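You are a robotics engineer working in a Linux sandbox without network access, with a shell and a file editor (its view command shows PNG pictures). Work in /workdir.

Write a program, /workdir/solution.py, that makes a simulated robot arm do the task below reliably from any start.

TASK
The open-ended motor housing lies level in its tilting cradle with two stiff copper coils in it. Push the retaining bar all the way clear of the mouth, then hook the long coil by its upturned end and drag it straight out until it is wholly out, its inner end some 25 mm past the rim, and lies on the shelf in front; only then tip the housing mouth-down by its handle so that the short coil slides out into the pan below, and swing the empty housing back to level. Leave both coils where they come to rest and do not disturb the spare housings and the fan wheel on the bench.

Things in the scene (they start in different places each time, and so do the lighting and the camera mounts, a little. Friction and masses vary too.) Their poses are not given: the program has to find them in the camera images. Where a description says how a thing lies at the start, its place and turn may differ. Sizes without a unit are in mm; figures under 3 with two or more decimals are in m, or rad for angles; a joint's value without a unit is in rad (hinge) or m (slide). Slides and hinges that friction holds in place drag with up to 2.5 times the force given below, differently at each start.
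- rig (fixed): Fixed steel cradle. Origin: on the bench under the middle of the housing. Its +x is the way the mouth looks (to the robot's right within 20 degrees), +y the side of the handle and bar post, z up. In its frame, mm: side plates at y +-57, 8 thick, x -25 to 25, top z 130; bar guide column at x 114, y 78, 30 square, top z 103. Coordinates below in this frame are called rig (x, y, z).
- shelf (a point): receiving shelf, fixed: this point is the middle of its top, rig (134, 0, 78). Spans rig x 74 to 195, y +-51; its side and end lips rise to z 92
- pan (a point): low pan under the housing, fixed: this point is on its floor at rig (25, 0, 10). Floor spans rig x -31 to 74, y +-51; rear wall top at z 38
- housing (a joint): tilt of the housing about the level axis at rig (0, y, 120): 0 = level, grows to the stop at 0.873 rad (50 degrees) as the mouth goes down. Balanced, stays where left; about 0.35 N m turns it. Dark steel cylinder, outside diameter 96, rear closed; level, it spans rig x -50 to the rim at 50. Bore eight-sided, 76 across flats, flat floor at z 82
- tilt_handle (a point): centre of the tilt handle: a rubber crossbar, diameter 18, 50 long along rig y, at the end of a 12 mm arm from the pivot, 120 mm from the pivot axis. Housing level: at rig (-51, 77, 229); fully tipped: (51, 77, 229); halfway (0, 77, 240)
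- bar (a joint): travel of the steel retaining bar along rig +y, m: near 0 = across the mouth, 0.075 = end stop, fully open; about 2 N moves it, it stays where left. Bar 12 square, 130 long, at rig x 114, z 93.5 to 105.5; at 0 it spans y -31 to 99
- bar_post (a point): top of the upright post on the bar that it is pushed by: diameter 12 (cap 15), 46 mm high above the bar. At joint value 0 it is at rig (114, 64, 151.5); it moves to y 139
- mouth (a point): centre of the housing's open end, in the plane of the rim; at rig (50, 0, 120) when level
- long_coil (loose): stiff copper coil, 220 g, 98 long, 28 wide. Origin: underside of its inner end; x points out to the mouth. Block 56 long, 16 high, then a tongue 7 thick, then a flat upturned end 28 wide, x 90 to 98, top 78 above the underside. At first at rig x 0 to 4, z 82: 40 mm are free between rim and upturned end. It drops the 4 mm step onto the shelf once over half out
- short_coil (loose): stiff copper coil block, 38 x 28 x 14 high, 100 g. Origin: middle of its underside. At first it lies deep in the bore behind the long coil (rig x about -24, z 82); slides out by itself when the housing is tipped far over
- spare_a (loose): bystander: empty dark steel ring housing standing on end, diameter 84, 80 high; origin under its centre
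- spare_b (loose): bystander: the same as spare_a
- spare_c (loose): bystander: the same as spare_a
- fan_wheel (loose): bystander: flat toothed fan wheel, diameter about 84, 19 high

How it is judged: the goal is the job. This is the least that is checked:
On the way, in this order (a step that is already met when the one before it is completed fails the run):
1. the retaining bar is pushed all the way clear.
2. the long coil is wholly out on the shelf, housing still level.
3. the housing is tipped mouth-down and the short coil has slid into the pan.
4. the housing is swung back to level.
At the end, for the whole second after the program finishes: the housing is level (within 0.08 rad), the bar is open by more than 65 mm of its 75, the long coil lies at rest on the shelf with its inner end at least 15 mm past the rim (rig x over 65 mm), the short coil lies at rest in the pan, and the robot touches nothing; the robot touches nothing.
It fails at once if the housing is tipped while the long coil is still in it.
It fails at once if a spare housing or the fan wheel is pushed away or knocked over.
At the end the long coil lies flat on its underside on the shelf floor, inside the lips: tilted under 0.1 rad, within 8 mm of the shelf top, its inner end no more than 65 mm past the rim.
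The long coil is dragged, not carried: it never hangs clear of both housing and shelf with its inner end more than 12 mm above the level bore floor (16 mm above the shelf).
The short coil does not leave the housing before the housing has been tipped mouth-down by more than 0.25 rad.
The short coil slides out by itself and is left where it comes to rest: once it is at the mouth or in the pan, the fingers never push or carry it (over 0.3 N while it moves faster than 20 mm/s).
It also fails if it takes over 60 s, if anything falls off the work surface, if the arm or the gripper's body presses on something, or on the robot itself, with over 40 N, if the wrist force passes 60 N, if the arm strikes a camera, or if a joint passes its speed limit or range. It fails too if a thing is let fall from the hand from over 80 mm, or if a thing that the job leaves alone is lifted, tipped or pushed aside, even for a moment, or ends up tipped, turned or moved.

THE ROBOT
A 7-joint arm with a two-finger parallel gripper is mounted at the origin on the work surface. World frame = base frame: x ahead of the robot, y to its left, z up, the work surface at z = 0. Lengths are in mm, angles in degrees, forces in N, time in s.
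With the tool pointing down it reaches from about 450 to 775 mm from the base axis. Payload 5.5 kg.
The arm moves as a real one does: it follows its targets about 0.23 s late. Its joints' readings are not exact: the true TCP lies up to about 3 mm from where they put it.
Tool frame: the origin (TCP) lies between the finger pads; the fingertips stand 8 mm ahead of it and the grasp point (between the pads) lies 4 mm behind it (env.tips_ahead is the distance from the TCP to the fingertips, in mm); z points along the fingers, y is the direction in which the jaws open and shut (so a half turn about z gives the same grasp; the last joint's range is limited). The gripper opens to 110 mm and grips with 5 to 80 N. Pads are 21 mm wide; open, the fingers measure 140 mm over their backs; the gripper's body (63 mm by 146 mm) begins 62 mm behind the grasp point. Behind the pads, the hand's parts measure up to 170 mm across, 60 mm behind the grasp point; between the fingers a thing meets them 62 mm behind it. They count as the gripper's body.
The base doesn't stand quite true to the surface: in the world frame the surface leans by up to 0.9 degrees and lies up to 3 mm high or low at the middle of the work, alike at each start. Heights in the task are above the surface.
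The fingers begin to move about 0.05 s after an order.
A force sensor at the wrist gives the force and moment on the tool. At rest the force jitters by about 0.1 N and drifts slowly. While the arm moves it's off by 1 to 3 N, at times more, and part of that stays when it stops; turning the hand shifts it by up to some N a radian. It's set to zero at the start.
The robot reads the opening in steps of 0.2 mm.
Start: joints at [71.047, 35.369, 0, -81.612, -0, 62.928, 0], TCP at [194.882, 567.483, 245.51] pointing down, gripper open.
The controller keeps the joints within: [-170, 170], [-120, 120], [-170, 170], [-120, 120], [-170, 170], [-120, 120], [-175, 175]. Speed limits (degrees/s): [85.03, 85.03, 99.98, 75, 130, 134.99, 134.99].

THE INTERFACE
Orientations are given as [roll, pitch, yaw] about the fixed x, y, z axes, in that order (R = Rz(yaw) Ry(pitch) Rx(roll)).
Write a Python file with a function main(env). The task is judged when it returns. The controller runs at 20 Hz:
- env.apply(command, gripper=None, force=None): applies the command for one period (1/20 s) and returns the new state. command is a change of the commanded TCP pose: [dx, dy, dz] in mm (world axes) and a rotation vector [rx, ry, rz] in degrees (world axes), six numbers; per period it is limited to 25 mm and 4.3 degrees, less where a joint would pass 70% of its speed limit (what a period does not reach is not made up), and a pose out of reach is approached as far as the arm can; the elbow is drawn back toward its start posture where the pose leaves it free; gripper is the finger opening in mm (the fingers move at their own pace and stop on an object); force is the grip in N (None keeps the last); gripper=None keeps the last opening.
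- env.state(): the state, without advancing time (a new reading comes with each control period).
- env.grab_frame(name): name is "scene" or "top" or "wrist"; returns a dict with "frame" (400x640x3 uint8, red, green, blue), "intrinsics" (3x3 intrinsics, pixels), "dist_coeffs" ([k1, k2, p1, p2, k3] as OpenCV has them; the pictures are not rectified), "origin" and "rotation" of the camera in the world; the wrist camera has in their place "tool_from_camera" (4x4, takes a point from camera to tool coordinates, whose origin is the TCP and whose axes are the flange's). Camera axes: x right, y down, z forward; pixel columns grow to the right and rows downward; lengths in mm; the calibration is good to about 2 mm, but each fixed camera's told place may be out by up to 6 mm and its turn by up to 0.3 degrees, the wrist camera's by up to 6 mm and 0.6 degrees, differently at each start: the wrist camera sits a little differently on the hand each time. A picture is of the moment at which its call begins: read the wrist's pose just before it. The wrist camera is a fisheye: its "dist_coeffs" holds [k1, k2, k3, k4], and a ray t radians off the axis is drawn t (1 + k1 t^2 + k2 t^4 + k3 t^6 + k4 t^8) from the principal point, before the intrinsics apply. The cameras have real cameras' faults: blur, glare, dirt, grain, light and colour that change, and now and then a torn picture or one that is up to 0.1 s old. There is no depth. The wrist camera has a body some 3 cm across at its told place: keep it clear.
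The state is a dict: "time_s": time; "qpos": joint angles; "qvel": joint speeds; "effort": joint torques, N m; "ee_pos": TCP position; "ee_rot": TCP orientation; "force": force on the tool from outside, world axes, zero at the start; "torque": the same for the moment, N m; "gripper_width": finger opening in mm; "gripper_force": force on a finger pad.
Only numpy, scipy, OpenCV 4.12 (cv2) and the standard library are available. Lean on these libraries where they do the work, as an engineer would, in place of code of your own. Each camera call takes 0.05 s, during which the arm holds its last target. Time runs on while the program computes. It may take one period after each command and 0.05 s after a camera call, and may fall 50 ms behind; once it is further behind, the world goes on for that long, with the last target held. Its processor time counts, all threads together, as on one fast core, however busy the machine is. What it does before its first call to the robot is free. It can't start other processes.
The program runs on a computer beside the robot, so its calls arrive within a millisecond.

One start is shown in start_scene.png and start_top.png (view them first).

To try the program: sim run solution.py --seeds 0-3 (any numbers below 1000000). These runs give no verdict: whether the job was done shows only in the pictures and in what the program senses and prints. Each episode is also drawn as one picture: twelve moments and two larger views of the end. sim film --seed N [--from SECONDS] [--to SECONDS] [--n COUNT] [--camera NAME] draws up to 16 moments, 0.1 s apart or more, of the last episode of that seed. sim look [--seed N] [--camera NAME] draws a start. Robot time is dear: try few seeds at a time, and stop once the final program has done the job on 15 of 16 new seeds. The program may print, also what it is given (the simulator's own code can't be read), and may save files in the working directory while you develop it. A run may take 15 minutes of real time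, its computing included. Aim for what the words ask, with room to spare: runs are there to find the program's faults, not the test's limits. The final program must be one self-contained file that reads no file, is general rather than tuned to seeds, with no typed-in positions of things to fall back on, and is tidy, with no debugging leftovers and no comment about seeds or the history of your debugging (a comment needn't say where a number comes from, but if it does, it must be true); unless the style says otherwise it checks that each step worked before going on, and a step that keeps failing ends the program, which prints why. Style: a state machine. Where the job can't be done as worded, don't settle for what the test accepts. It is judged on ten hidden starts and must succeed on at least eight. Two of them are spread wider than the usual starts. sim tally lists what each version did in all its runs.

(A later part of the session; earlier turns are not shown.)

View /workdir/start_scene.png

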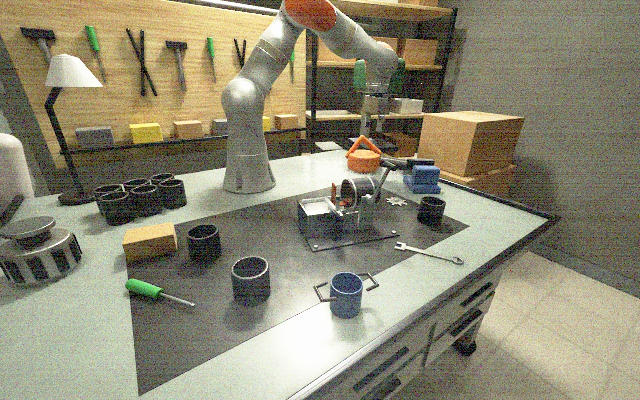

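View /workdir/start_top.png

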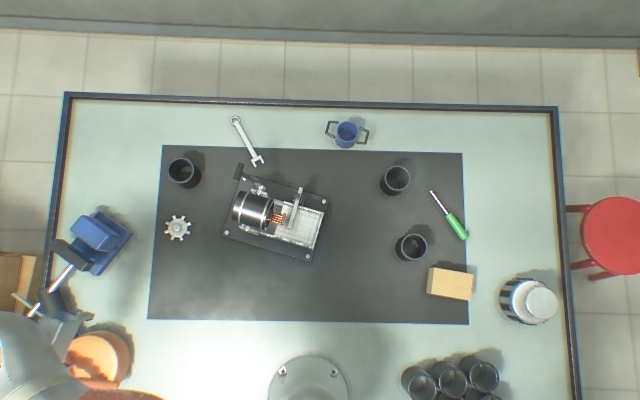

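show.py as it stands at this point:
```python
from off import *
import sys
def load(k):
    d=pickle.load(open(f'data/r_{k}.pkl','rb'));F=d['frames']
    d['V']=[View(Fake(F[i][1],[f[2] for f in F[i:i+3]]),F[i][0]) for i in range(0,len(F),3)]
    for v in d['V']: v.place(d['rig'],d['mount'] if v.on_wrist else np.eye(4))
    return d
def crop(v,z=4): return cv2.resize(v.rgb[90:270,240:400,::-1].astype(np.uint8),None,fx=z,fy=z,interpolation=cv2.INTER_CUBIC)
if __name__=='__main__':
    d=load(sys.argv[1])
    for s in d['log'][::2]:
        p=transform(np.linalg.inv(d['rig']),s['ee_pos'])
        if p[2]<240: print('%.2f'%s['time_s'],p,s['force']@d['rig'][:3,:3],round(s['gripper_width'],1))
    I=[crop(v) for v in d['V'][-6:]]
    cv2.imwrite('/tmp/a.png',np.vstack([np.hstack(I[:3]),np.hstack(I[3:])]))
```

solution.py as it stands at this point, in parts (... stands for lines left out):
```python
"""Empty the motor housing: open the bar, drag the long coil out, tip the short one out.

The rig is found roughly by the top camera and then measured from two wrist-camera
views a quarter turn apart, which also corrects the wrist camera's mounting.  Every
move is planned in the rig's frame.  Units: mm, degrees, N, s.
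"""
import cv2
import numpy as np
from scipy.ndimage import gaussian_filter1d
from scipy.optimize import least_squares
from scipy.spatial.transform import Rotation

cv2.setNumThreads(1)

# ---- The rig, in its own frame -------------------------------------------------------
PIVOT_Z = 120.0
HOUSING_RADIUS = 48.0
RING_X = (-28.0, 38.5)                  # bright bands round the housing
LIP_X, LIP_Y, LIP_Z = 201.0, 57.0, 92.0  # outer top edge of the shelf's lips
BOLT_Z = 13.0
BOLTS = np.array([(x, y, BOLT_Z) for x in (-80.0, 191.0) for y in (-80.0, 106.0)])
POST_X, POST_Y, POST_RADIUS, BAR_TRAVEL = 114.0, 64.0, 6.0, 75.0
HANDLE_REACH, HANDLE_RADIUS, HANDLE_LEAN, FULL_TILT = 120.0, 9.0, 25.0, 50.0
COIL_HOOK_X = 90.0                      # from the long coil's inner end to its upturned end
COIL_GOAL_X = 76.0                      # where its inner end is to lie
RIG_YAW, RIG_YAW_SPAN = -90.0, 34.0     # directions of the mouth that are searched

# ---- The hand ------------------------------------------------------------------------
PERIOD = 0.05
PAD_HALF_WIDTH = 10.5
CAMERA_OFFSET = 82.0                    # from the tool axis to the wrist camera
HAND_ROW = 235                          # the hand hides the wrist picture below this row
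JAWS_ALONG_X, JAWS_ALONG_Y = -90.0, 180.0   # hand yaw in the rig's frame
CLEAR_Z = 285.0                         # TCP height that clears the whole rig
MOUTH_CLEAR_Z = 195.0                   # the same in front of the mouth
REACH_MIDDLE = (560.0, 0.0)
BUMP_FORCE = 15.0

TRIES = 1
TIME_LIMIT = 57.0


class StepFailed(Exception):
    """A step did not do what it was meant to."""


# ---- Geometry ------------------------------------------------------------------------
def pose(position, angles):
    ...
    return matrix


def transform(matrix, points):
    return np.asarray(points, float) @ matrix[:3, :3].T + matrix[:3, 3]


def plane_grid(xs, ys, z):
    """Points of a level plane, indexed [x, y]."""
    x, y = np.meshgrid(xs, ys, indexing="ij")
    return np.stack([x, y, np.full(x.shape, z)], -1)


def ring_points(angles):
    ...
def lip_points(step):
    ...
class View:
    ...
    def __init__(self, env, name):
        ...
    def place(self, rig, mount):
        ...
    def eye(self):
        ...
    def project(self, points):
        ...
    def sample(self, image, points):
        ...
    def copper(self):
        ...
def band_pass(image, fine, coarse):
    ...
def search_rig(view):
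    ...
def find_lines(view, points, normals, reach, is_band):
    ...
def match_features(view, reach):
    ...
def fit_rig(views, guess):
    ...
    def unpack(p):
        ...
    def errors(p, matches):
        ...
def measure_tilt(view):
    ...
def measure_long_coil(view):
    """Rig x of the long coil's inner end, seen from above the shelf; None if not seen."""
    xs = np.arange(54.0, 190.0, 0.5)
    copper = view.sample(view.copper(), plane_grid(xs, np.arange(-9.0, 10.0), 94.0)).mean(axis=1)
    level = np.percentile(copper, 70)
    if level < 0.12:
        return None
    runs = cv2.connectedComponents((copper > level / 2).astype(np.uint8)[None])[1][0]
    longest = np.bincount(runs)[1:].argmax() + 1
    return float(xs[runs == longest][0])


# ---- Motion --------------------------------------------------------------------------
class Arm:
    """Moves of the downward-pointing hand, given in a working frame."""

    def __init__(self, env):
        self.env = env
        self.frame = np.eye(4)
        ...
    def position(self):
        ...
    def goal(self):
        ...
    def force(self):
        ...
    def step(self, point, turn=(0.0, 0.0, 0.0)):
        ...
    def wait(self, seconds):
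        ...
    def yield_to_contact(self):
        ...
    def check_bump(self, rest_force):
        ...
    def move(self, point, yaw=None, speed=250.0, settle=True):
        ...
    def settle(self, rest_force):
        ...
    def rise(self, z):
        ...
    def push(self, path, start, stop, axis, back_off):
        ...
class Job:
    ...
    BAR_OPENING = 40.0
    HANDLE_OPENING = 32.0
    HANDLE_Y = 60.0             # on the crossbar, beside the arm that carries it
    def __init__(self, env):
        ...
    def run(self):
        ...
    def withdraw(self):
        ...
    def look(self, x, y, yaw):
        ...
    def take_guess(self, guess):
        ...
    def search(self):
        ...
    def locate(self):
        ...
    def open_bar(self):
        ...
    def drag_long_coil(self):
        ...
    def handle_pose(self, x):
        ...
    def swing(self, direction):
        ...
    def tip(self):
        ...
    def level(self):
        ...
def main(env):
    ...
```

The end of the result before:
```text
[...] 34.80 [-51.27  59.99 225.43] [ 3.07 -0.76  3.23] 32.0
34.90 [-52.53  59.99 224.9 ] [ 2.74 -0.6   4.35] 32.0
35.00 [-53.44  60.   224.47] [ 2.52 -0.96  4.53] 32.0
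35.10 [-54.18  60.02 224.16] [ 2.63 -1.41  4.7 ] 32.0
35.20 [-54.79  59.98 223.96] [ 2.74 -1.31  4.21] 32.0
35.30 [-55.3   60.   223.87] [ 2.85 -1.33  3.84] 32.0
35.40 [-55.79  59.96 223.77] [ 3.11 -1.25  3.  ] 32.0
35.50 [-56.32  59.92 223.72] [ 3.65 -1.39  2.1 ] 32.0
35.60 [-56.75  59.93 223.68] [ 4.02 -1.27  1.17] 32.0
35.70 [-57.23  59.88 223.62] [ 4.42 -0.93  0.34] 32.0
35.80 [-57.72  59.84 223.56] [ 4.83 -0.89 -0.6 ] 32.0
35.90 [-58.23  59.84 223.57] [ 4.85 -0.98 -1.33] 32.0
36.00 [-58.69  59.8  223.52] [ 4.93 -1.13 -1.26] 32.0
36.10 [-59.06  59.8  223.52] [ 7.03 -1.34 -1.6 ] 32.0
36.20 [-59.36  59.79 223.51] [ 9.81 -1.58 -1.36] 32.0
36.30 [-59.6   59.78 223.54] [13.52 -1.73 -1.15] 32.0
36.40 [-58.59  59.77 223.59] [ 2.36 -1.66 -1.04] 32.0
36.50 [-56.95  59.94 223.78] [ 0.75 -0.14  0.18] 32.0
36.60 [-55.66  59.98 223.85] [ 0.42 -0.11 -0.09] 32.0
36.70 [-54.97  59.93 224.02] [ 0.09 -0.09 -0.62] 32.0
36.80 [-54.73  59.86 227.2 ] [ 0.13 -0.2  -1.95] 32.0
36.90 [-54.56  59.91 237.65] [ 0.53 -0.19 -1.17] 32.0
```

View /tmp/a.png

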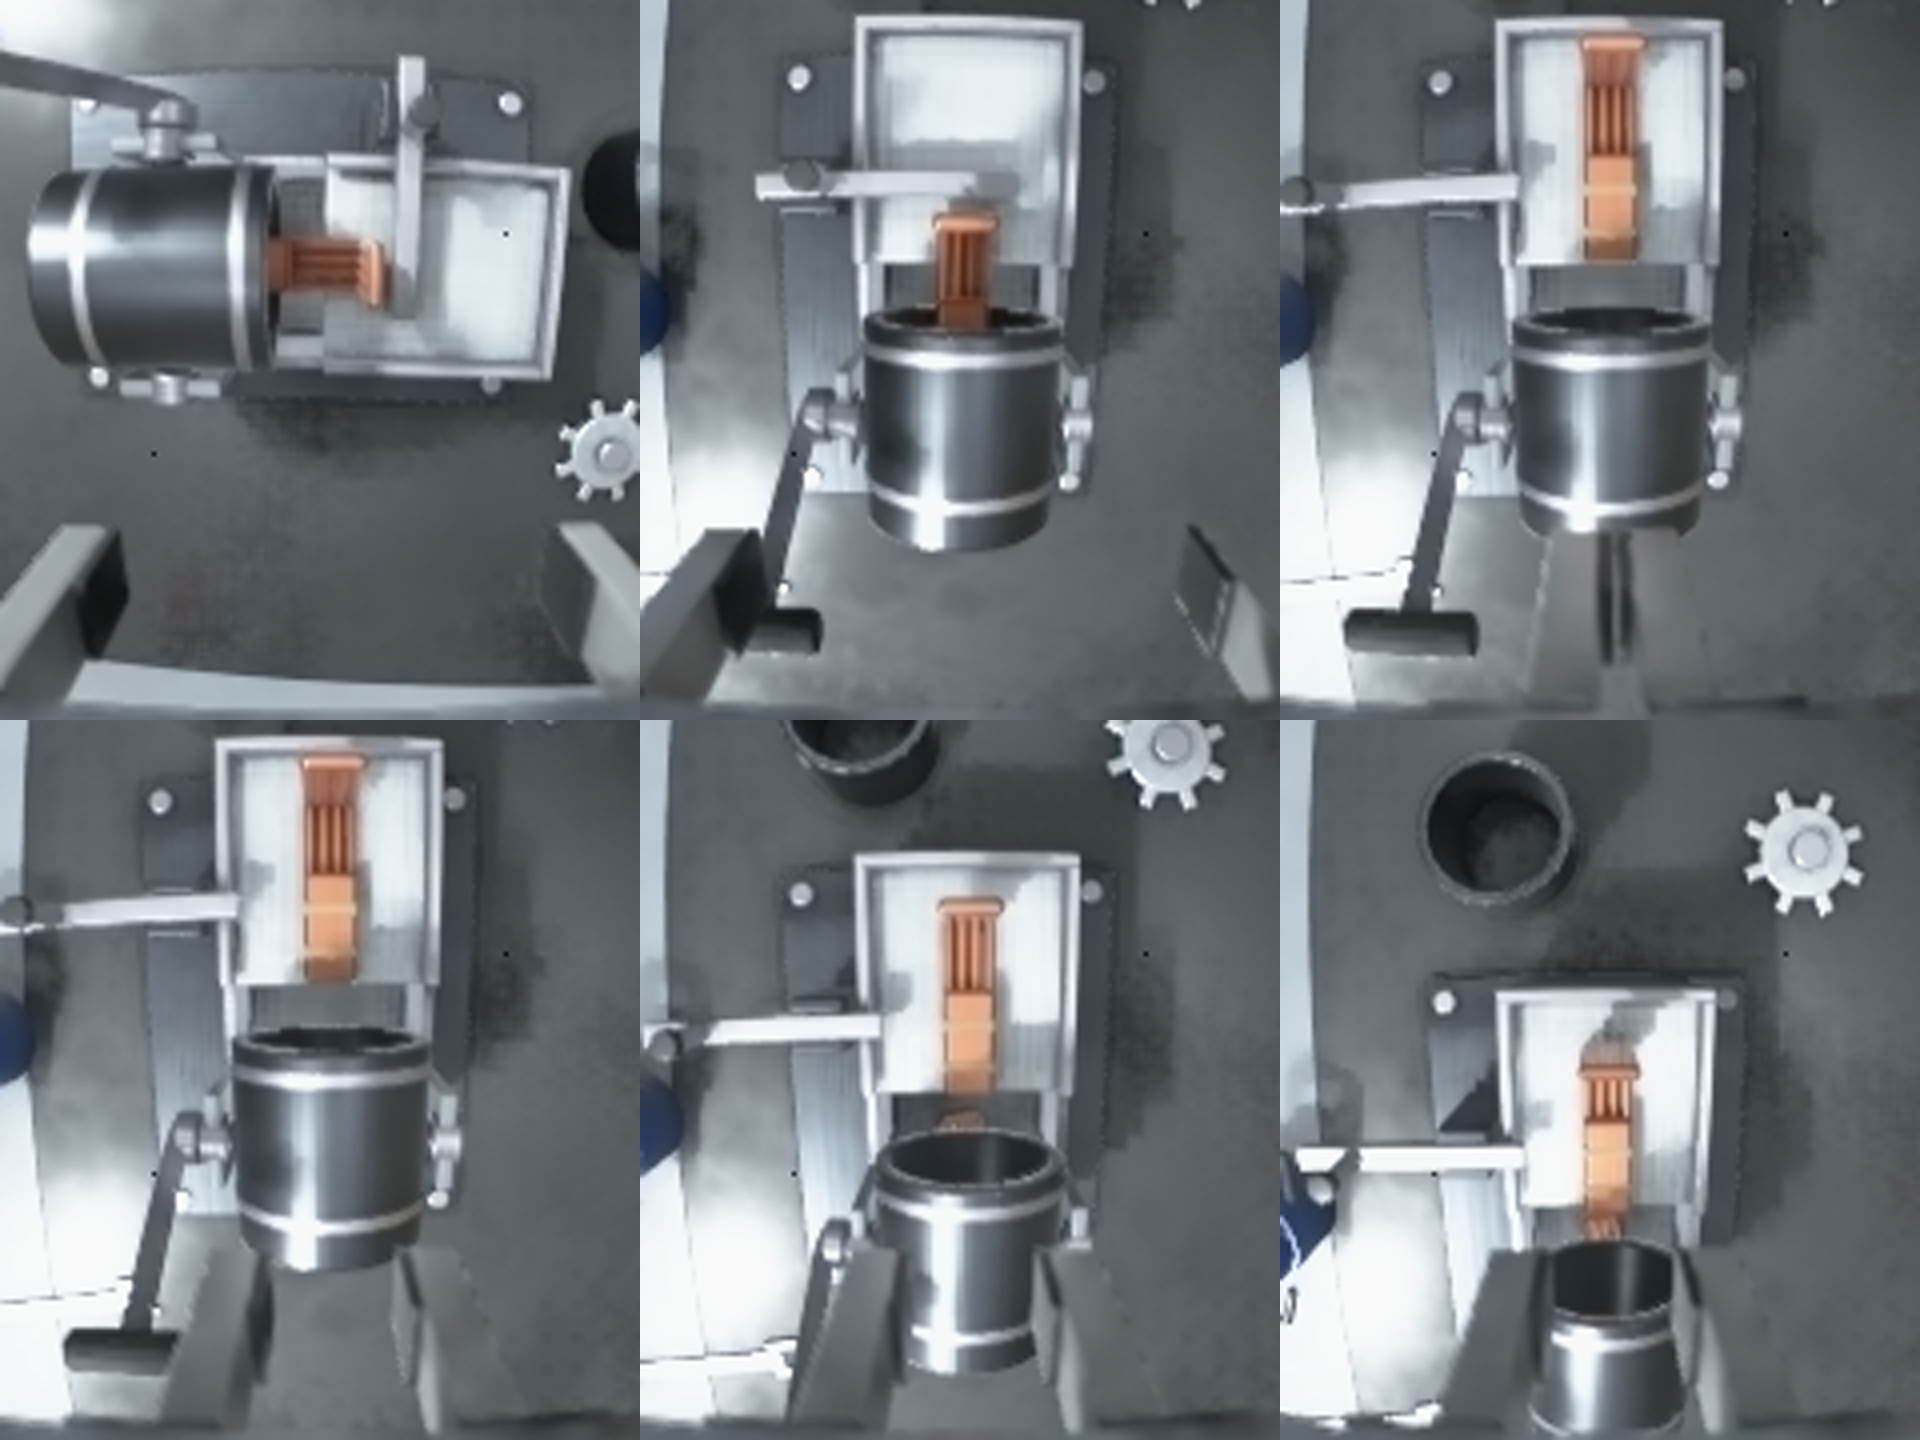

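```bash
cd /workdir; python3 - <<'E'
from show import *
d=load(375649)
for s in d['log'][::90]:
    w=s['ee_pos']+[0,0,275]-np.array([0,0,360]);print(np.degrees(np.arccos((w@w-420**2-400**2)/(2*420*400))),s['qpos'][3])
s=open('solution.py').read()
s=s.replace('''COIL_GOAL_X = 76.0 ''','''COIL_GOAL_X = 77.0 ''')
s=s.replace('''# ---- The hand ------------------------------------------------------------------------
PERIOD = 0.05
''','''# ---- The robot -----------------------------------------------------------------------
PERIOD = 0.05
SHOULDER = np.array([0.0, 0.0, 360.0])
UPPER_ARM, FOREARM, WRIST_TO_TCP = 420.0, 400.0, 275.0
WRIST_RANGE = (440.0, 770.0)            # comfortable distances from shoulder to wrist
MAX_LEAN = 12.0
''').replace('''TRIES = 1
TIME_LIMIT = 57.0
''','''TRIES = 3
LAST_START = {"tip": 43.0, "level": 54.0}   # latest times at which these states may begin
LAST_START_OTHERS = 52.0
''').replace("BUMP_FORCE = 15.0\n","BUMP_FORCE = 15.0\nPAN_VIEW_X = 180.0                      # from here the camera sees shelf and pan\n")
s=s.replace("PIVOT_Z = 120.0\n","PIVOT_Z = 120.0\nRIM_X = 50.0\n").replace("COIL_GOAL_X =","COIL_TOP_Z = 94.0                       # top of its block when it lies on the shelf\nCOIL_GOAL_X =")
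s=s.replace("np.arange(-9.0, 10.0), 94.0)).mean(axis=1)","np.arange(-9.0, 10.0), COIL_TOP_Z))\n    copper = copper.mean(axis=1)")
a=s.index("# ---- Motion ---")
s=s[:a].rstrip()+'''


def copper_in_pan(view, coil_end):
    """Area of copper, in mm2, seen through the gap between the rim and the long coil."""
    points, eye = plane_grid(np.arange(0.0, 74.0), np.arange(-45.0, 46.0), 20.0), view.eye()

    def ray_x(z):
        return eye[0] + (points[..., 0] - eye[0]) * (z - eye[2]) / (points[..., 2] - eye[2])

    in_gap = (ray_x(PIVOT_Z - HOUSING_RADIUS) > RIM_X) & (ray_x(COIL_TOP_Z) < coil_end - 5)
    return int((in_gap & (view.sample(view.copper(), points) > 0.15)).sum())


# ---- Motion --------------------------------------------------------------------------
class Arm:
    """Moves of the downward-pointing hand, given in a working frame."""

    def __init__(self, env):
        self.env = env
        self.frame = np.eye(4)
        self.state = env.state()
        self.target = np.array(self.state["ee_pos"], float)
        self.attitude = self.upright = self.actual_attitude()
        self.opening = None

    def actual_attitude(self):
        return Rotation.from_euler("xyz", self.state["ee_rot"], degrees=True)

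    def position(self):
        return transform(np.linalg.inv(self.frame), self.state["ee_pos"])

    def goal(self):
        return transform(np.linalg.inv(self.frame), self.target)

    def force(self):
        return np.asarray(self.state["force"]) @ self.frame[:3, :3]

    def wrist(self, point, lean):
        """From shoulder to wrist, with the top of the hand leant towards the frame's +y."""
        lean = np.radians(lean)
        tool = WRIST_TO_TCP * np.stack([0 * lean, np.sin(lean), np.cos(lean)], -1)
        return transform(self.frame, point + tool) - SHOULDER

    def lean(self, point):
        """The least lean of the hand that keeps the elbow from folding up or stretching out."""
        distance = np.linalg.norm(self.wrist(point, 0.0))
        if WRIST_RANGE[0] <= distance <= WRIST_RANGE[1]:
            return 0.0
        leans = np.linspace(-MAX_LEAN, MAX_LEAN, 13)
        distances = np.linalg.norm(self.wrist(point, leans), axis=1)
        return np.interp(np.clip(distance, *WRIST_RANGE), distances, leans)

    def step(self, point):
        """Command `point` for one control period."""
        target = transform(self.frame, point)
        lean = Rotation.from_rotvec(-self.lean(point) * self.frame[:3, 0], degrees=True)
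        attitude = lean * self.upright
        turn = (attitude * self.attitude.inv()).as_rotvec(degrees=True)
        self.state = self.env.apply(np.r_[target - self.target, turn], gripper=self.opening)
        self.target, self.attitude = target, attitude

    def wait(self, seconds):
        for _ in range(round(seconds / PERIOD)):
            self.step(self.goal())

    def check_bump(self, rest_force):
        """Back away and fail if the hand has met something."""
        load = self.force() - rest_force
        if np.linalg.norm(load) > BUMP_FORCE:
            place = self.position()
            self.step(place + 5 * load / np.linalg.norm(load))
            self.wait(0.4)
            raise StepFailed(f"the hand met something at {np.round(place)}")

    def duration(self, start, path, turn, speed):
        """Time for an eased move that keeps the hand, base and elbow within their speeds."""
        count = 20
        points = start + ease(count)[:, None] * path
        wrists = np.array([self.wrist(p, self.lean(p)) for p in points])
        cos_elbow = ((wrists ** 2).sum(axis=1) - UPPER_ARM ** 2 - FOREARM ** 2) \\
            / (2 * UPPER_ARM * FOREARM)
        joints = np.degrees([np.arctan2(wrists[:, 1], wrists[:, 0]),
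                             np.arccos(np.clip(cos_elbow, -1, 1))])
        joint_times = count * np.abs(np.diff(joints)).max(axis=1) / (50.0, 42.0)
        return max(*joint_times, 0.25, np.pi / 2 * np.linalg.norm(path) / speed,
                   np.pi / 2 * np.linalg.norm(turn) / 75.0)

    def move(self, point, yaw=None, speed=250.0, settle=True):
        """Straight, eased move with peak speed `speed`; fails if the hand meets something."""
        start, upright, rest_force = self.goal(), self.upright, self.force()
        path, turn = np.asarray(point, float) - start, np.zeros(3)
        if yaw is not None:
            wanted = Rotation.from_matrix((self.frame @ pose((0, 0, 0), (180, 0, yaw)))[:3, :3])
            turn = (wanted * upright.inv()).as_rotvec(degrees=True)
        for share in ease(int(self.duration(start, path, turn, speed) / PERIOD) + 1)[1:]:
            self.upright = Rotation.from_rotvec(share * turn, degrees=True) * upright
            self.step(start + share * path)
            self.check_bump(rest_force)
        if settle:
            self.settle(rest_force)

    def settle(self, rest_force):
        """Wait for the arm to arrive, making up any command that the controller cut short."""
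        point = self.goal()
        for _ in range(4):
            for _ in range(14):
                turn_left = np.degrees((self.attitude * self.actual_attitude().inv()).magnitude())
                if np.linalg.norm(self.position() - point) < 0.7 and turn_left < 0.3:
                    return
                self.step(point)
                self.check_bump(rest_force)
            start = self.position()
            self.target, self.attitude = transform(self.frame, start), self.actual_attitude()
            for share in ease(int(np.linalg.norm(point - start) / 3) + 1)[1:]:
                self.step(start + share * (point - start))
        raise StepFailed(f"the arm cannot reach {np.round(point)}")

    def rise(self, z):
        x, y, now = self.goal()
        if now < z - 1:
            self.move((x, y, z), settle=False)

    def push(self, path, stop, axis, back_off):
        """Push along `path(s)`, s being the coordinate `axis`, to a stop expected at `stop`.

        The last part is covered at a creep, and the stop shows as a rise in force above the
        drag felt so far.  The hand then draws back.  Returns where the stop was felt, or None.
        """
        s, rest_force = self.goal()[axis], self.force()
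        direction = np.sign(stop - s)
        rate, drags, reached = 0.0, [0.0], None
        while reached is None and (s - stop) * direction < 9.0:
            fast_left = max((stop - s) * direction - 3.0, 0.0)
            rate = min(rate + 8.0, 45.0, 5.0 + 2.5 * fast_left)
            s += direction * rate * PERIOD
            self.step(path(s))
            load = rest_force - self.force()
            resistance = direction * load[axis]
            if fast_left > 0:
                drags.append(resistance)
            at_stop = fast_left == 0 and resistance > np.median(drags[-15:]) + 7.0
            if at_stop or np.linalg.norm(load) > 24.0:
                reached = self.position()[axis]
        here = self.position()
        for distance in np.arange(2.0, back_off + 1, 2.0):
            self.step(here - direction * distance * np.eye(3)[axis])
        self.wait(0.25)
        return reached


# ---- The job -------------------------------------------------------------------------
class Job:
    """State machine: each state does one step, checks it and returns the next state.

    A state that raises StepFailed is tried again, up to TRIES times in all.
    """

    BAR_OPENING = 40.0
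    HANDLE_OPENING = 32.0
    HANDLE_SLACK = HANDLE_OPENING / 2 - HANDLE_RADIUS
    HANDLE_Y = 60.0             # on the crossbar, beside the arm that carries it
    STOP_TOLERANCE = 6.0        # a stop felt earlier than this is a jam

    def __init__(self, env):
        self.env = env
        self.arm = Arm(env)
        self.guess = None
        self.rig = self.mount = None
        self.post_y = POST_Y + 4
        self.drag_extra = 0.0
        self.coil_end = None
        self.handle_x = -HANDLE_SWING
        self.straddling = False
        self.tips = 0

    def run(self):
        state, failures = self.search, Counter()
        while state is not None:
            name = state.__name__
            if self.env.state()["time_s"] > LAST_START.get(name, LAST_START_OTHERS):
                return self.give_up(f"no time left for {name}")
            try:
                state = state()
            except StepFailed as problem:
                print(f"{name} failed: {problem}")
                failures[name] += 1
                if failures[name] >= TRIES:
                    return self.give_up(f"{name} keeps failing")
                self.withdraw()

    def give_up(self, reason):
        print(f"Giving up: {reason}.")
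        self.withdraw()

    def withdraw(self):
        self.straddling = False
        try:
            self.arm.rise(CLEAR_Z)
        except StepFailed as problem:
            print(f"Could not withdraw: {problem}")

    def look(self, x, y, yaw):
        """A wrist view with the camera above (x, y) of the working frame."""
        offset = CAMERA_OFFSET * np.array([np.cos(np.radians(yaw)), np.sin(np.radians(yaw))])
        self.arm.rise(CLEAR_Z)
        self.arm.opening = 110.0
        self.arm.move((x + offset[0], y + offset[1], CLEAR_Z), yaw, speed=400.0)
        self.arm.wait(0.15)
        view = View(self.env, "wrist")
        return view if self.rig is None else view.place(self.rig, self.mount)

    def take_guess(self, guess):
        self.guess = guess
        self.arm.frame = pose((guess[0], guess[1], 0), (0, 0, guess[2]))

    def handle_path(self, direction):
        """TCP path for pushing the handle along x with the trailing pad.

        It arches more than the handle's own arc, so that the pad's friction on the rubber
        helps the swing all the way and cannot wedge it.
        """
        def path(x):
            handle = np.clip(x - direction * self.HANDLE_SLACK, -HANDLE_SWING, HANDLE_SWING)
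            z = PIVOT_Z + np.sqrt(HANDLE_REACH ** 2 - handle ** 2)
            return np.array([x, self.HANDLE_Y, z - 1.5 - 6.5 * abs(handle) / HANDLE_SWING])
        return path

    def swing(self, direction):
        """Swing the housing to its stop: +1 mouth-down, -1 level."""
        arm, path = self.arm, self.handle_path(direction)
        if not self.straddling:
            grip = (self.handle_x, self.HANDLE_Y, self.handle_path(0)(self.handle_x)[2])
            arm.opening = self.HANDLE_OPENING
            arm.move((*grip[:2], CLEAR_Z - 10), JAWS_ALONG_X)
            arm.move(grip, speed=90.0)
            self.straddling = True
        stop = direction * (HANDLE_SWING + self.HANDLE_SLACK)
        reached = arm.push(path, stop, axis=0, back_off=6.0)
        self.handle_x = np.clip(arm.goal()[0], -HANDLE_SWING, HANDLE_SWING)
        self.check_stop("handle", reached, stop)

    def check_stop(self, thing, reached, stop):
        if reached is None:
            raise StepFailed(f"the {thing}'s stop was not felt")
        short_by = np.sign(stop) * (stop - reached)
        if short_by > self.STOP_TOLERANCE:
            raise StepFailed(f"the {thing} stuck {short_by:.0f} mm before its stop")
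        print(f"The {thing} is at its stop ({-short_by:+.1f} mm from where it was expected).")

    # The states, in order.

    def search(self):
        """Choose where the wrist camera looks first; glare may blind the top camera."""
        guess, score = search_rig(View(self.env, "top"))
        self.arm.rise(CLEAR_Z + 20)
        self.take_guess(guess if score > 0.4 else np.r_[REACH_MIDDLE, RIG_YAW])
        return self.locate

    def locate(self):
        """Measure the rig's pose and the wrist camera's mounting."""
        for _ in range(3):
            first = self.look(70, 25, JAWS_ALONG_X)
            guess, score = search_rig(first)
            if score < 0.35:
                self.take_guess(self.guess + (0, -np.copysign(80, self.guess[1]), 0))
                raise StepFailed(f"the wrist camera does not see the rig (score {score:.2f})")
            moved = np.linalg.norm(guess[:2] - self.guess[:2])
            self.take_guess(guess)
            if moved < 30:
                break
        second = self.look(90, 0, JAWS_ALONG_Y)
        rig, mount, agreeing = fit_rig([first, second], self.guess)
        if min(agreeing) < 30:
            raise StepFailed(f"only {agreeing} features fit the rig's model")
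        print(f"Rig at {np.round(rig[:3, 3], 1)}, yaw {self.guess[2]:.0f}; "
              f"{agreeing} features fit.")
        self.rig, self.mount, self.arm.frame = rig, mount, rig
        return self.open_bar

    def open_bar(self):
        """Straddle the post and push it with one pad to the bar's end stop."""
        arm, z = self.arm, 134.0
        slack = self.BAR_OPENING / 2 - POST_RADIUS
        stop = POST_Y + BAR_TRAVEL + slack
        arm.opening = self.BAR_OPENING
        arm.move((POST_X, self.post_y, 178.0), JAWS_ALONG_Y)
        arm.move((POST_X, self.post_y, z), speed=90.0)
        reached = arm.push(lambda y: np.array([POST_X, y, z]), stop, axis=1, back_off=slack)
        self.post_y = np.clip(arm.goal()[1], self.post_y, POST_Y + BAR_TRAVEL)
        self.check_stop("bar", reached, stop)
        return self.drag_long_coil

    def drag_long_coil(self):
        """Lower the shut fingers behind the upturned end and draw it along the shelf."""
        arm, z = self.arm, 118.0
        start = RIM_X + 21.0
        end = COIL_GOAL_X + COIL_HOOK_X - PAD_HALF_WIDTH + self.drag_extra
        arm.rise(MOUTH_CLEAR_Z)
        arm.wait(0.1)
        arm.opening = 2.0
        arm.move((start, 0, MOUTH_CLEAR_Z), JAWS_ALONG_Y)
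        arm.move((start, 0, z), speed=100.0)
        arm.move((end, 0, z), speed=55.0)
        arm.move((end - 10, 0, z), settle=False)
        self.coil_end = measure_long_coil(self.look(PAN_VIEW_X, 0, JAWS_ALONG_Y))
        if self.coil_end is None:
            raise StepFailed("the long coil is not seen on the shelf")
        if self.coil_end < COIL_GOAL_X - 6:
            self.drag_extra = min(self.drag_extra + COIL_GOAL_X - self.coil_end, 10.0)
            raise StepFailed(f"the long coil is only {self.coil_end - RIM_X:.0f} mm past the rim")
        print(f"The long coil's inner end is {self.coil_end - RIM_X:.1f} mm past the rim.")
        return self.tip

    def tip(self):
        """Tip the housing fully and give the short coil time to slide out."""
        self.swing(+1)
        self.tips += 1
        self.arm.wait(1.0)
        return self.level

    def level(self):
        self.swing(-1)
        self.withdraw()
        return self.inspect

    def inspect(self):
        """See that the housing is level and the short coil lies in the pan."""
        for x in (PAN_VIEW_X, PAN_VIEW_X + 70, PAN_VIEW_X - 60):
            view = self.look(x, 0, JAWS_ALONG_Y)
            if x == PAN_VIEW_X:
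                tilt = measure_tilt(view)
                if tilt > 3.0:
                    print(f"The housing is still tipped by {tilt:.1f} degrees.")
                    return self.level
            area = copper_in_pan(view, self.coil_end)
            if area > 40:
                print(f"Done: housing at {tilt:.1f} degrees, {area} mm2 of copper in the pan.")
                return None
        if self.tips >= 2:
            return self.give_up("the short coil is not seen in the pan")
        print("The short coil is not seen in the pan.")
        return self.tip


def main(env):
    Job(env).run()
'''
s=s.replace("HANDLE_REACH, HANDLE_RADIUS, HANDLE_LEAN, FULL_TILT = 120.0, 9.0, 25.0, 50.0\n","HANDLE_REACH, HANDLE_RADIUS = 120.0, 9.0\nHANDLE_SWING = 50.7                     # the handle's x runs from minus this to plus this\n")
s=s.replace("import cv2\n","from collections import Counter\n\nimport cv2\n",1)
s=s.replace("def plane_grid(",'''def ease(count):
    """Shares of a move, 0 to 1 in `count` steps, starting and ending at rest."""
    return (1 - np.cos(np.linspace(0, np.pi, count + 1))) / 2


def plane_grid(''')
open('solution.py','w').write(s)
E
cat solution.py rec.txt > dev.py; sim run dev.py --seeds 7-10
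```

```text
81.55078944021733 -81.61225219785443
94.30697275545117 -94.27388334706183
74.26686385443149 -74.29435193725323
65.5824096817239 -65.61161594290009
89.7510940763595 -89.7718599073808
85.25511417627317 -85.25805619970379
76.116613839503 -76.20131412776763
75.40360845146802 -75.42402941806733
76.55238204924473 -76.56262068507283
80.45844072309944 -80.44903621717532
seed 7: ran (39.74 s, 0.14 s of it while the program computed)
  peaks (forces smoothed over 0.04 s; joint_speed as a share of its limit): {'wrist_N': 15.66, 'joint_speed': 0.55}
  printed:
    Rig at [5.348e+02 5.200e+00 3.000e-01], yaw -100; [75, 74] features fit.
    The bar is at its stop (-0.8 mm from where it was expected).
    The long coil's inner end is 24.5 mm past the rim.
    The handle is at its stop (+0.2 mm from where it was expected).
    The handle is at its stop (+0.7 mm from where it was expected).
    Done: housing at -0.5 degrees, 339 mm2 of copper in the pan.
    t 38.4417
    key 347999
seed 8: ran (39.21 s, 0.16 s of it while the program computed)
  peaks (forces smoothed over 0.04 s; joint_speed as a share of its limit): {'wrist_N': 19.6, 'joint_speed': 0.57}
  printed:
    Rig at [480.4 122.6   0. ], yaw -78; [74, 77] features fit.
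    The bar is at its stop (-0.3 mm from where it was expected).
    The long coil's inner end is 25.5 mm past the rim.
    The handle is at its stop (-0.8 mm from where it was expected).
    The handle is at its stop (+0.6 mm from where it was expected).
    Done: housing at 0.0 degrees, 172 mm2 of copper in the pan.
    t 37.9083
    key 383149
seed 9: ran (39.18 s, 0.17 s of it while the program computed)
  peaks (forces smoothed over 0.04 s; joint_speed as a share of its limit): {'wrist_N': 16.63, 'joint_speed': 0.56}
  printed:
    Rig at [445.4 114.4   0.5], yaw -80; [73, 76] features fit.
    The bar is at its stop (-0.6 mm from where it was expected).
    The long coil's inner end is 25.5 mm past the rim.
    The handle is at its stop (+0.1 mm from where it was expected).
    The handle is at its stop (+0.6 mm from where it was expected).
    Done: housing at 0.0 degrees, 319 mm2 of copper in the pan.
    t 37.875
    key 361557
seed 10: ran (38.61 s, 0.16 s of it while the program computed)
  peaks (forces smoothed over 0.04 s; joint_speed as a share of its limit): {'wrist_N': 20.95, 'joint_speed': 0.54}
  printed:
    Rig at [465.6 107.1  -0.7], yaw -104; [75, 77] features fit.
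    The bar is at its stop (-0.5 mm from where it was expected).
    The long coil's inner end is 24.0 mm past the rim.
    The handle is at its stop (-0.9 mm from where it was expected).
    The handle is at its stop (-0.8 mm from where it was expected).
    Done: housing at -0.5 degrees, 375 mm2 of copper in the pan.
    t 37.3083
    key 387994
seed 7 drawn, picture: /workdir/pics/film_20_7.png
seed 8 drawn, picture: /workdir/pics/film_20_8.png
seed 9 drawn, picture: /workdir/pics/film_20_9.png
seed 10 drawn, picture: /workdir/pics/film_20_10.png
4 run
```

```bash
cd /workdir; cat > sheet.py <<'E'
from show import *
I=[]
for k in sys.argv[1:]:
    d=load(k);V=d['V'];e=measure_long_coil(V[3])
    L=d['log'];P=np.array([transform(np.linalg.inv(d['rig']),s['ee_pos']) for s in L]);F=np.array([s['force'] for s in L]);n=np.linalg.norm(F,axis=1)
    hz=(P[:,2]>215)&(P[:,2]<245)&(abs(P[:,1]-60)<2)
    drag=(P[:,2]<125)
    print(k,'views',len(V),'scores %.2f %.2f'%(search_rig(V[0])[1],search_rig(V[1])[1]),'pan before/after',copper_in_pan(V[3],e),copper_in_pan(V[-1],e),'end',e,measure_long_coil(V[-1]),'tilt',measure_tilt(V[3]),measure_tilt(V[-1]),'Fswing %.1f'%n[hz&(abs(P[:,0])<48)].max(),'Fdrag %.1f'%n[drag].max(),'peak at',P[n.argmax()],'q4',np.array([min(s['qpos'][3] for s in L),max(s['qpos'][3] for s in L)]),Rotation.from_matrix(d['rig'][:3,:3]).as_euler('xyz',degrees=True)[2].round())
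    I.append(crop(V[-1],3))
while len(I)%4:I.append(0*I[0])
cv2.imwrite('/tmp/a.png',np.vstack([np.hstack(I[i:i+4]) for i in range(0,len(I),4)]))
E
python3 sheet.py 347999 383149 361557 387994; python3 show.py 387994 | awk '$1>9 && NR%2==0' | cut -c1-70; python3 sheet.py 347999 383149 361557 387994 >/dev/null
```

View /tmp/a.png

View /workdir/pics/film_20_10.png

```text
347999 views 5 scores 0.70 0.70 pan before/after 0 339 end 74.5 61.0 tilt -0.5 -0.5 Fswing 8.4 Fdrag 1.6 peak at [113.88 152.26 133.91] q4 [-112.81  -68.44] -101.0
383149 views 5 scores 0.71 0.70 pan before/after 0 172 end 75.5 74.0 tilt -0.5 0.0 Fswing 12.7 Fdrag 3.2 peak at [ 56.97  59.84 221.08] q4 [-111.23  -73.18] -79.0
361557 views 5 scores 0.71 0.68 pan before/after 0 319 end 75.5 62.0 tilt 0.0 0.0 Fswing 10.0 Fdrag 2.5 peak at [113.86 152.54 133.89] q4 [-114.24  -78.36] -79.0
387994 views 5 scores 0.65 0.57 pan before/after 0 375 end 74.0 58.5 tilt -0.5 -0.5 Fswing 9.0 Fdrag 1.9 peak at [-56.99  60.05 221.27] q4 [-115.14  -78.36] -104.0
9.06 [114.03  68.   134.62] [ 0.12  0.83 -0.02] 40.1
9.26 [114.02  68.43 134.13] [0.43 0.5  0.01] 40.1
9.46 [113.98  72.51 134.05] [ 0.37  0.43 -0.32] 40.1
9.66 [113.98  80.11 134.04] [-0.33  0.5  -0.04] 40.1
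9.86 [113.99  88.67 133.96] [-0.16 -2.38  2.15] 40.1
10.06 [113.96  97.65 134.01] [-0.07 -2.07  1.85] 40.1
10.26 [113.95 106.66 134.03] [ 0.   -1.99  2.68] 40.1
10.46 [113.97 115.67 134.02] [-0.14 -1.06  1.61] 40.1
10.66 [113.93 124.65 134.01] [-0.49 -1.55  2.22] 40.1
10.86 [113.96 133.48 134.  ] [-0.66 -2.01  1.63] 40.1
11.06 [113.95 140.56 134.05] [-0.67 -1.75  1.71] 40.1
11.26 [113.95 145.1  134.02] [-0.84 -1.53  1.67] 40.1
11.46 [113.95 147.9  134.03] [-0.94 -1.6   1.77] 40.1
11.66 [113.92 149.55 134.02] [-0.93 -1.55  2.  ] 40.1
11.86 [113.91 150.7  134.04] [-0.78 -1.65  2.08] 40.1
12.06 [113.91 151.74 134.03] [-1.03 -1.63  2.12] 40.1
12.26 [113.89 152.44 133.95] [-0.99 -7.25  4.71] 40.1
12.46 [113.89 152.28 133.98] [-0.26 -1.12  2.11] 40.1
12.66 [113.92 146.89 133.95] [ 0.2   1.11 -0.38] 40.1
12.86 [113.96 140.85 133.98] [0.22 0.74 0.09] 40.1
13.06 [113.92 138.91 134.96] [-0.3   0.82 -1.44] 40.1
13.26 [113.88 138.73 155.53] [-0.57  1.73 -1.36] 40.1
13.46 [113.82 138.97 183.71] [0.29 1.23 1.48] 40.1
13.66 [112.88 135.24 192.71] [0.43 2.16 0.24] 3.6
13.86 [106.38 114.98 194.63] [ 0.55  2.05 -0.94] 2.0
14.06 [ 94.45  78.13 195.18] [ 0.21 -0.02 -0.17] 2.0
14.26 [ 81.83  37.88 195.27] [-0.29  0.14 -0.47] 2.0
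14.46 [ 73.89  10.93 195.18] [ 0.26 -0.36 -0.38] 2.0
14.66 [ 71.56   2.32 195.11] [-0.23  0.46 -0.11] 2.0
14.86 [ 71.14   0.44 195.02] [-0.18  0.81 -0.21] 2.0
15.06 [ 71.03   0.1  193.89] [-0.16  0.78  0.51] 2.0
15.26 [ 70.99   0.13 187.12] [-0.34 -0.09  0.14] 2.0
15.46 [ 70.97   0.12 173.47] [-0.22  0.1   0.86] 2.0
15.66 [ 70.96   0.17 155.87] [-0.16  0.52  0.18] 2.0
15.86 [ 71.     0.12 138.39] [-0.23  1.57 -0.56] 2.0
16.06 [ 71.01   0.06 125.44] [-0.03  0.88  0.01] 2.0
16.26 [ 71.03   0.06 119.72] [ 0.12  0.96 -0.23] 2.0
16.46 [ 71.02   0.04 118.36] [-0.    0.77 -0.09] 2.0
16.66 [ 71.34  -0.03 118.06] [-0.1   0.81  0.12] 2.0
16.86 [ 73.37   0.04 118.05] [-0.12  0.68  0.27] 2.0
17.06 [ 77.85   0.01 118.  ] [-0.45  0.4  -0.03] 2.0
17.26 [ 84.62   0.04 118.01] [-0.46  0.38 -0.08] 2.0
17.46 [ 93.28   0.08 118.03] [-0.3   1.29 -0.14] 2.0
17.66 [103.28   0.04 118.01] [-0.2  -0.03 -0.21] 2.0
17.86 [113.98   0.1  118.03] [-0.85  0.92  0.16] 2.0
18.06 [124.68   0.09 118.02] [-0.6   0.96  0.4 ] 2.0
18.26 [134.62   0.06 118.03] [ 0.27  0.72 -0.17] 2.0
18.46 [143.21   0.09 118.03] [0.08 0.19 0.16] 2.0
18.66 [149.88   0.05 118.02] [-0.07  0.6  -0.16] 2.0
18.86 [154.19   0.02 118.02] [-0.52  0.69 -0.39] 2.0
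19.06 [155.97   0.03 118.03] [-0.49  0.5   0.16] 2.0
19.26 [155.47   0.01 118.01] [0.58 0.83 0.26] 2.0
19.46 [150.06   0.02 118.06] [-0.2   1.18  0.28] 2.0
19.66 [147.28  -0.02 124.53] [-0.1   0.75 -1.35] 2.0
19.86 [146.59   0.31 150.08] [-0.33  1.94  0.41] 2.0
20.06 [146.4    0.91 191.76] [-0.    0.18 -0.59] 2.0
20.26 [146.31   1.1  236.55] [-1.11  0.47  0.36] 2.0
24.71 [-50.77  60.1  232.15] [-0.1   0.56  0.03] 32.0
24.91 [-50.68  59.98 223.63] [-0.29  0.27 -0.14] 32.0
25.11 [-50.68  59.99 221.32] [-0.24  0.34 -0.21] 32.0
25.31 [-50.24  60.   220.89] [-0.45  0.37 -0.19] 32.0
25.51 [-46.19  60.   221.05] [-0.13  0.23  0.07] 32.0
25.71 [-39.06  60.02 224.12] [-6.43 -2.39  4.78] 32.0
25.91 [-30.35  60.03 228.1 ] [-5.68 -1.44  3.7 ] 32.0
26.11 [-21.19  60.05 231.55] [-4.11  0.5  -1.3 ] 32.0
26.31 [-12.1   60.04 234.38] [-3.18  0.55 -2.68] 32.0
26.51 [ -3.1   60.03 236.64] [-3.28  0.7  -2.39] 32.0
26.71 [  5.79  60.07 237.86] [-4.15  0.58  1.64] 32.0
26.91 [ 14.77  60.16 237.07] [-3.48  0.6   2.87] 32.0
27.11 [ 23.84  60.17 235.1 ] [-3.67  0.49  2.54] 32.0
27.31 [ 32.85  60.14 232.25] [-4.11  1.    3.03] 32.0
27.51 [ 41.26  60.13 229.01] [-3.27  0.58  2.73] 32.0
27.71 [ 47.3   60.11 226.33] [-2.69 -0.21  2.79] 32.0
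27.91 [ 51.05  60.   224.48] [-2.53 -1.86  3.78] 32.0
28.11 [ 53.31  59.93 223.25] [-2.16 -2.22  4.35] 32.0
28.31 [ 54.68  59.93 222.54] [-2.44 -2.52  4.89] 32.0
28.51 [ 55.8   59.93 221.92] [-2.33 -2.45  5.16] 32.0
28.71 [ 56.52  59.92 221.42] [-7.58 -4.5   8.65] 32.0
28.91 [ 56.82  59.78 221.17] [-10.43  -6.13   9.33] 32.0
29.11 [ 53.57  59.93 221.19] [-0.23  0.7  -0.28] 32.0
29.31 [ 51.4   59.88 221.25] [-0.14  0.15 -0.02] 32.0
29.51 [ 50.91  59.88 221.28] [-0.16  0.32  0.03] 32.0
29.71 [ 50.83  59.89 221.26] [-0.05  0.27  0.09] 32.0
29.91 [ 50.85  59.89 221.25] [-0.02  0.23 -0.17] 32.0
30.11 [ 50.78  59.87 221.28] [-0.09  0.19  0.05] 32.0
30.31 [ 50.8   59.87 221.21] [-0.03  0.35  0.24] 32.0
30.51 [ 48.97  59.99 220.92] [-0.05  0.37 -0.14] 32.0
30.71 [ 42.81  60.01 222.17] [ 2.   -0.56 -0.26] 32.0
30.91 [ 34.75  59.99 225.94] [ 4.93 -2.09  3.91] 32.0
31.11 [ 25.75  59.88 229.67] [ 2.53 -1.9  -0.99] 32.0
31.31 [ 16.79  59.95 232.9 ] [ 2.02 -0.4  -2.08] 32.0
31.51 [  7.72  59.95 235.5 ] [ 2.88 -0.44 -1.95] 32.0
31.71 [ -1.22  59.96 237.37] [ 2.    0.07 -2.14] 32.0
31.91 [-10.26  60.05 237.59] [ 2.67 -0.04  2.81] 32.0
32.11 [-19.25  60.08 236.08] [ 2.39 -0.24  2.49] 32.0
32.31 [-28.26  60.11 233.7 ] [2.61 0.37 2.07] 32.0
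32.51 [-37.2   60.1  230.61] [1.85 0.22 1.8 ] 32.0
32.71 [-44.51  60.05 227.57] [ 2.08 -0.8   3.42] 32.0
32.91 [-49.39  59.96 225.25] [ 1.79 -0.45  2.75] 32.0
33.11 [-52.4   59.98 223.8 ] [ 1.21 -1.85  3.98] 32.0
33.31 [-54.15  59.93 222.85] [ 1.07 -1.99  4.11] 32.0
33.51 [-55.35  59.94 222.18] [ 1.12 -2.06  4.26] 32.0
33.71 [-56.37  59.94 221.63] [ 2.75 -2.15  6.6 ] 32.0
33.91 [-56.86  60.05 221.29] [10.54 -3.29 15.36] 32.0
34.11 [-55.75  60.   221.31] [-0.29 -2.51  3.49] 32.0
34.31 [-52.13  60.06 221.26] [0.04 0.24 0.22] 32.0
34.51 [-51.09  59.96 224.06] [-0.12  0.53 -1.47] 32.0
Traceback (most recent call last):
  File "/workdir/show.py", line 15, in <module>
    cv2.imwrite('/tmp/a.png',np.vstack([np.hstack(I[:3]),np.hstack(I[3:])]))
                             ~~~~~~~~~^^^^^^^^^^^^^^^^^^^^^^^^^^^^^^^^^^^^^
ValueError: all the input array dimensions except for the concatenation axis must match exactly, but along dimension 1, the array at index 0 has size 1920 and the array at index 1 has size 1280
```

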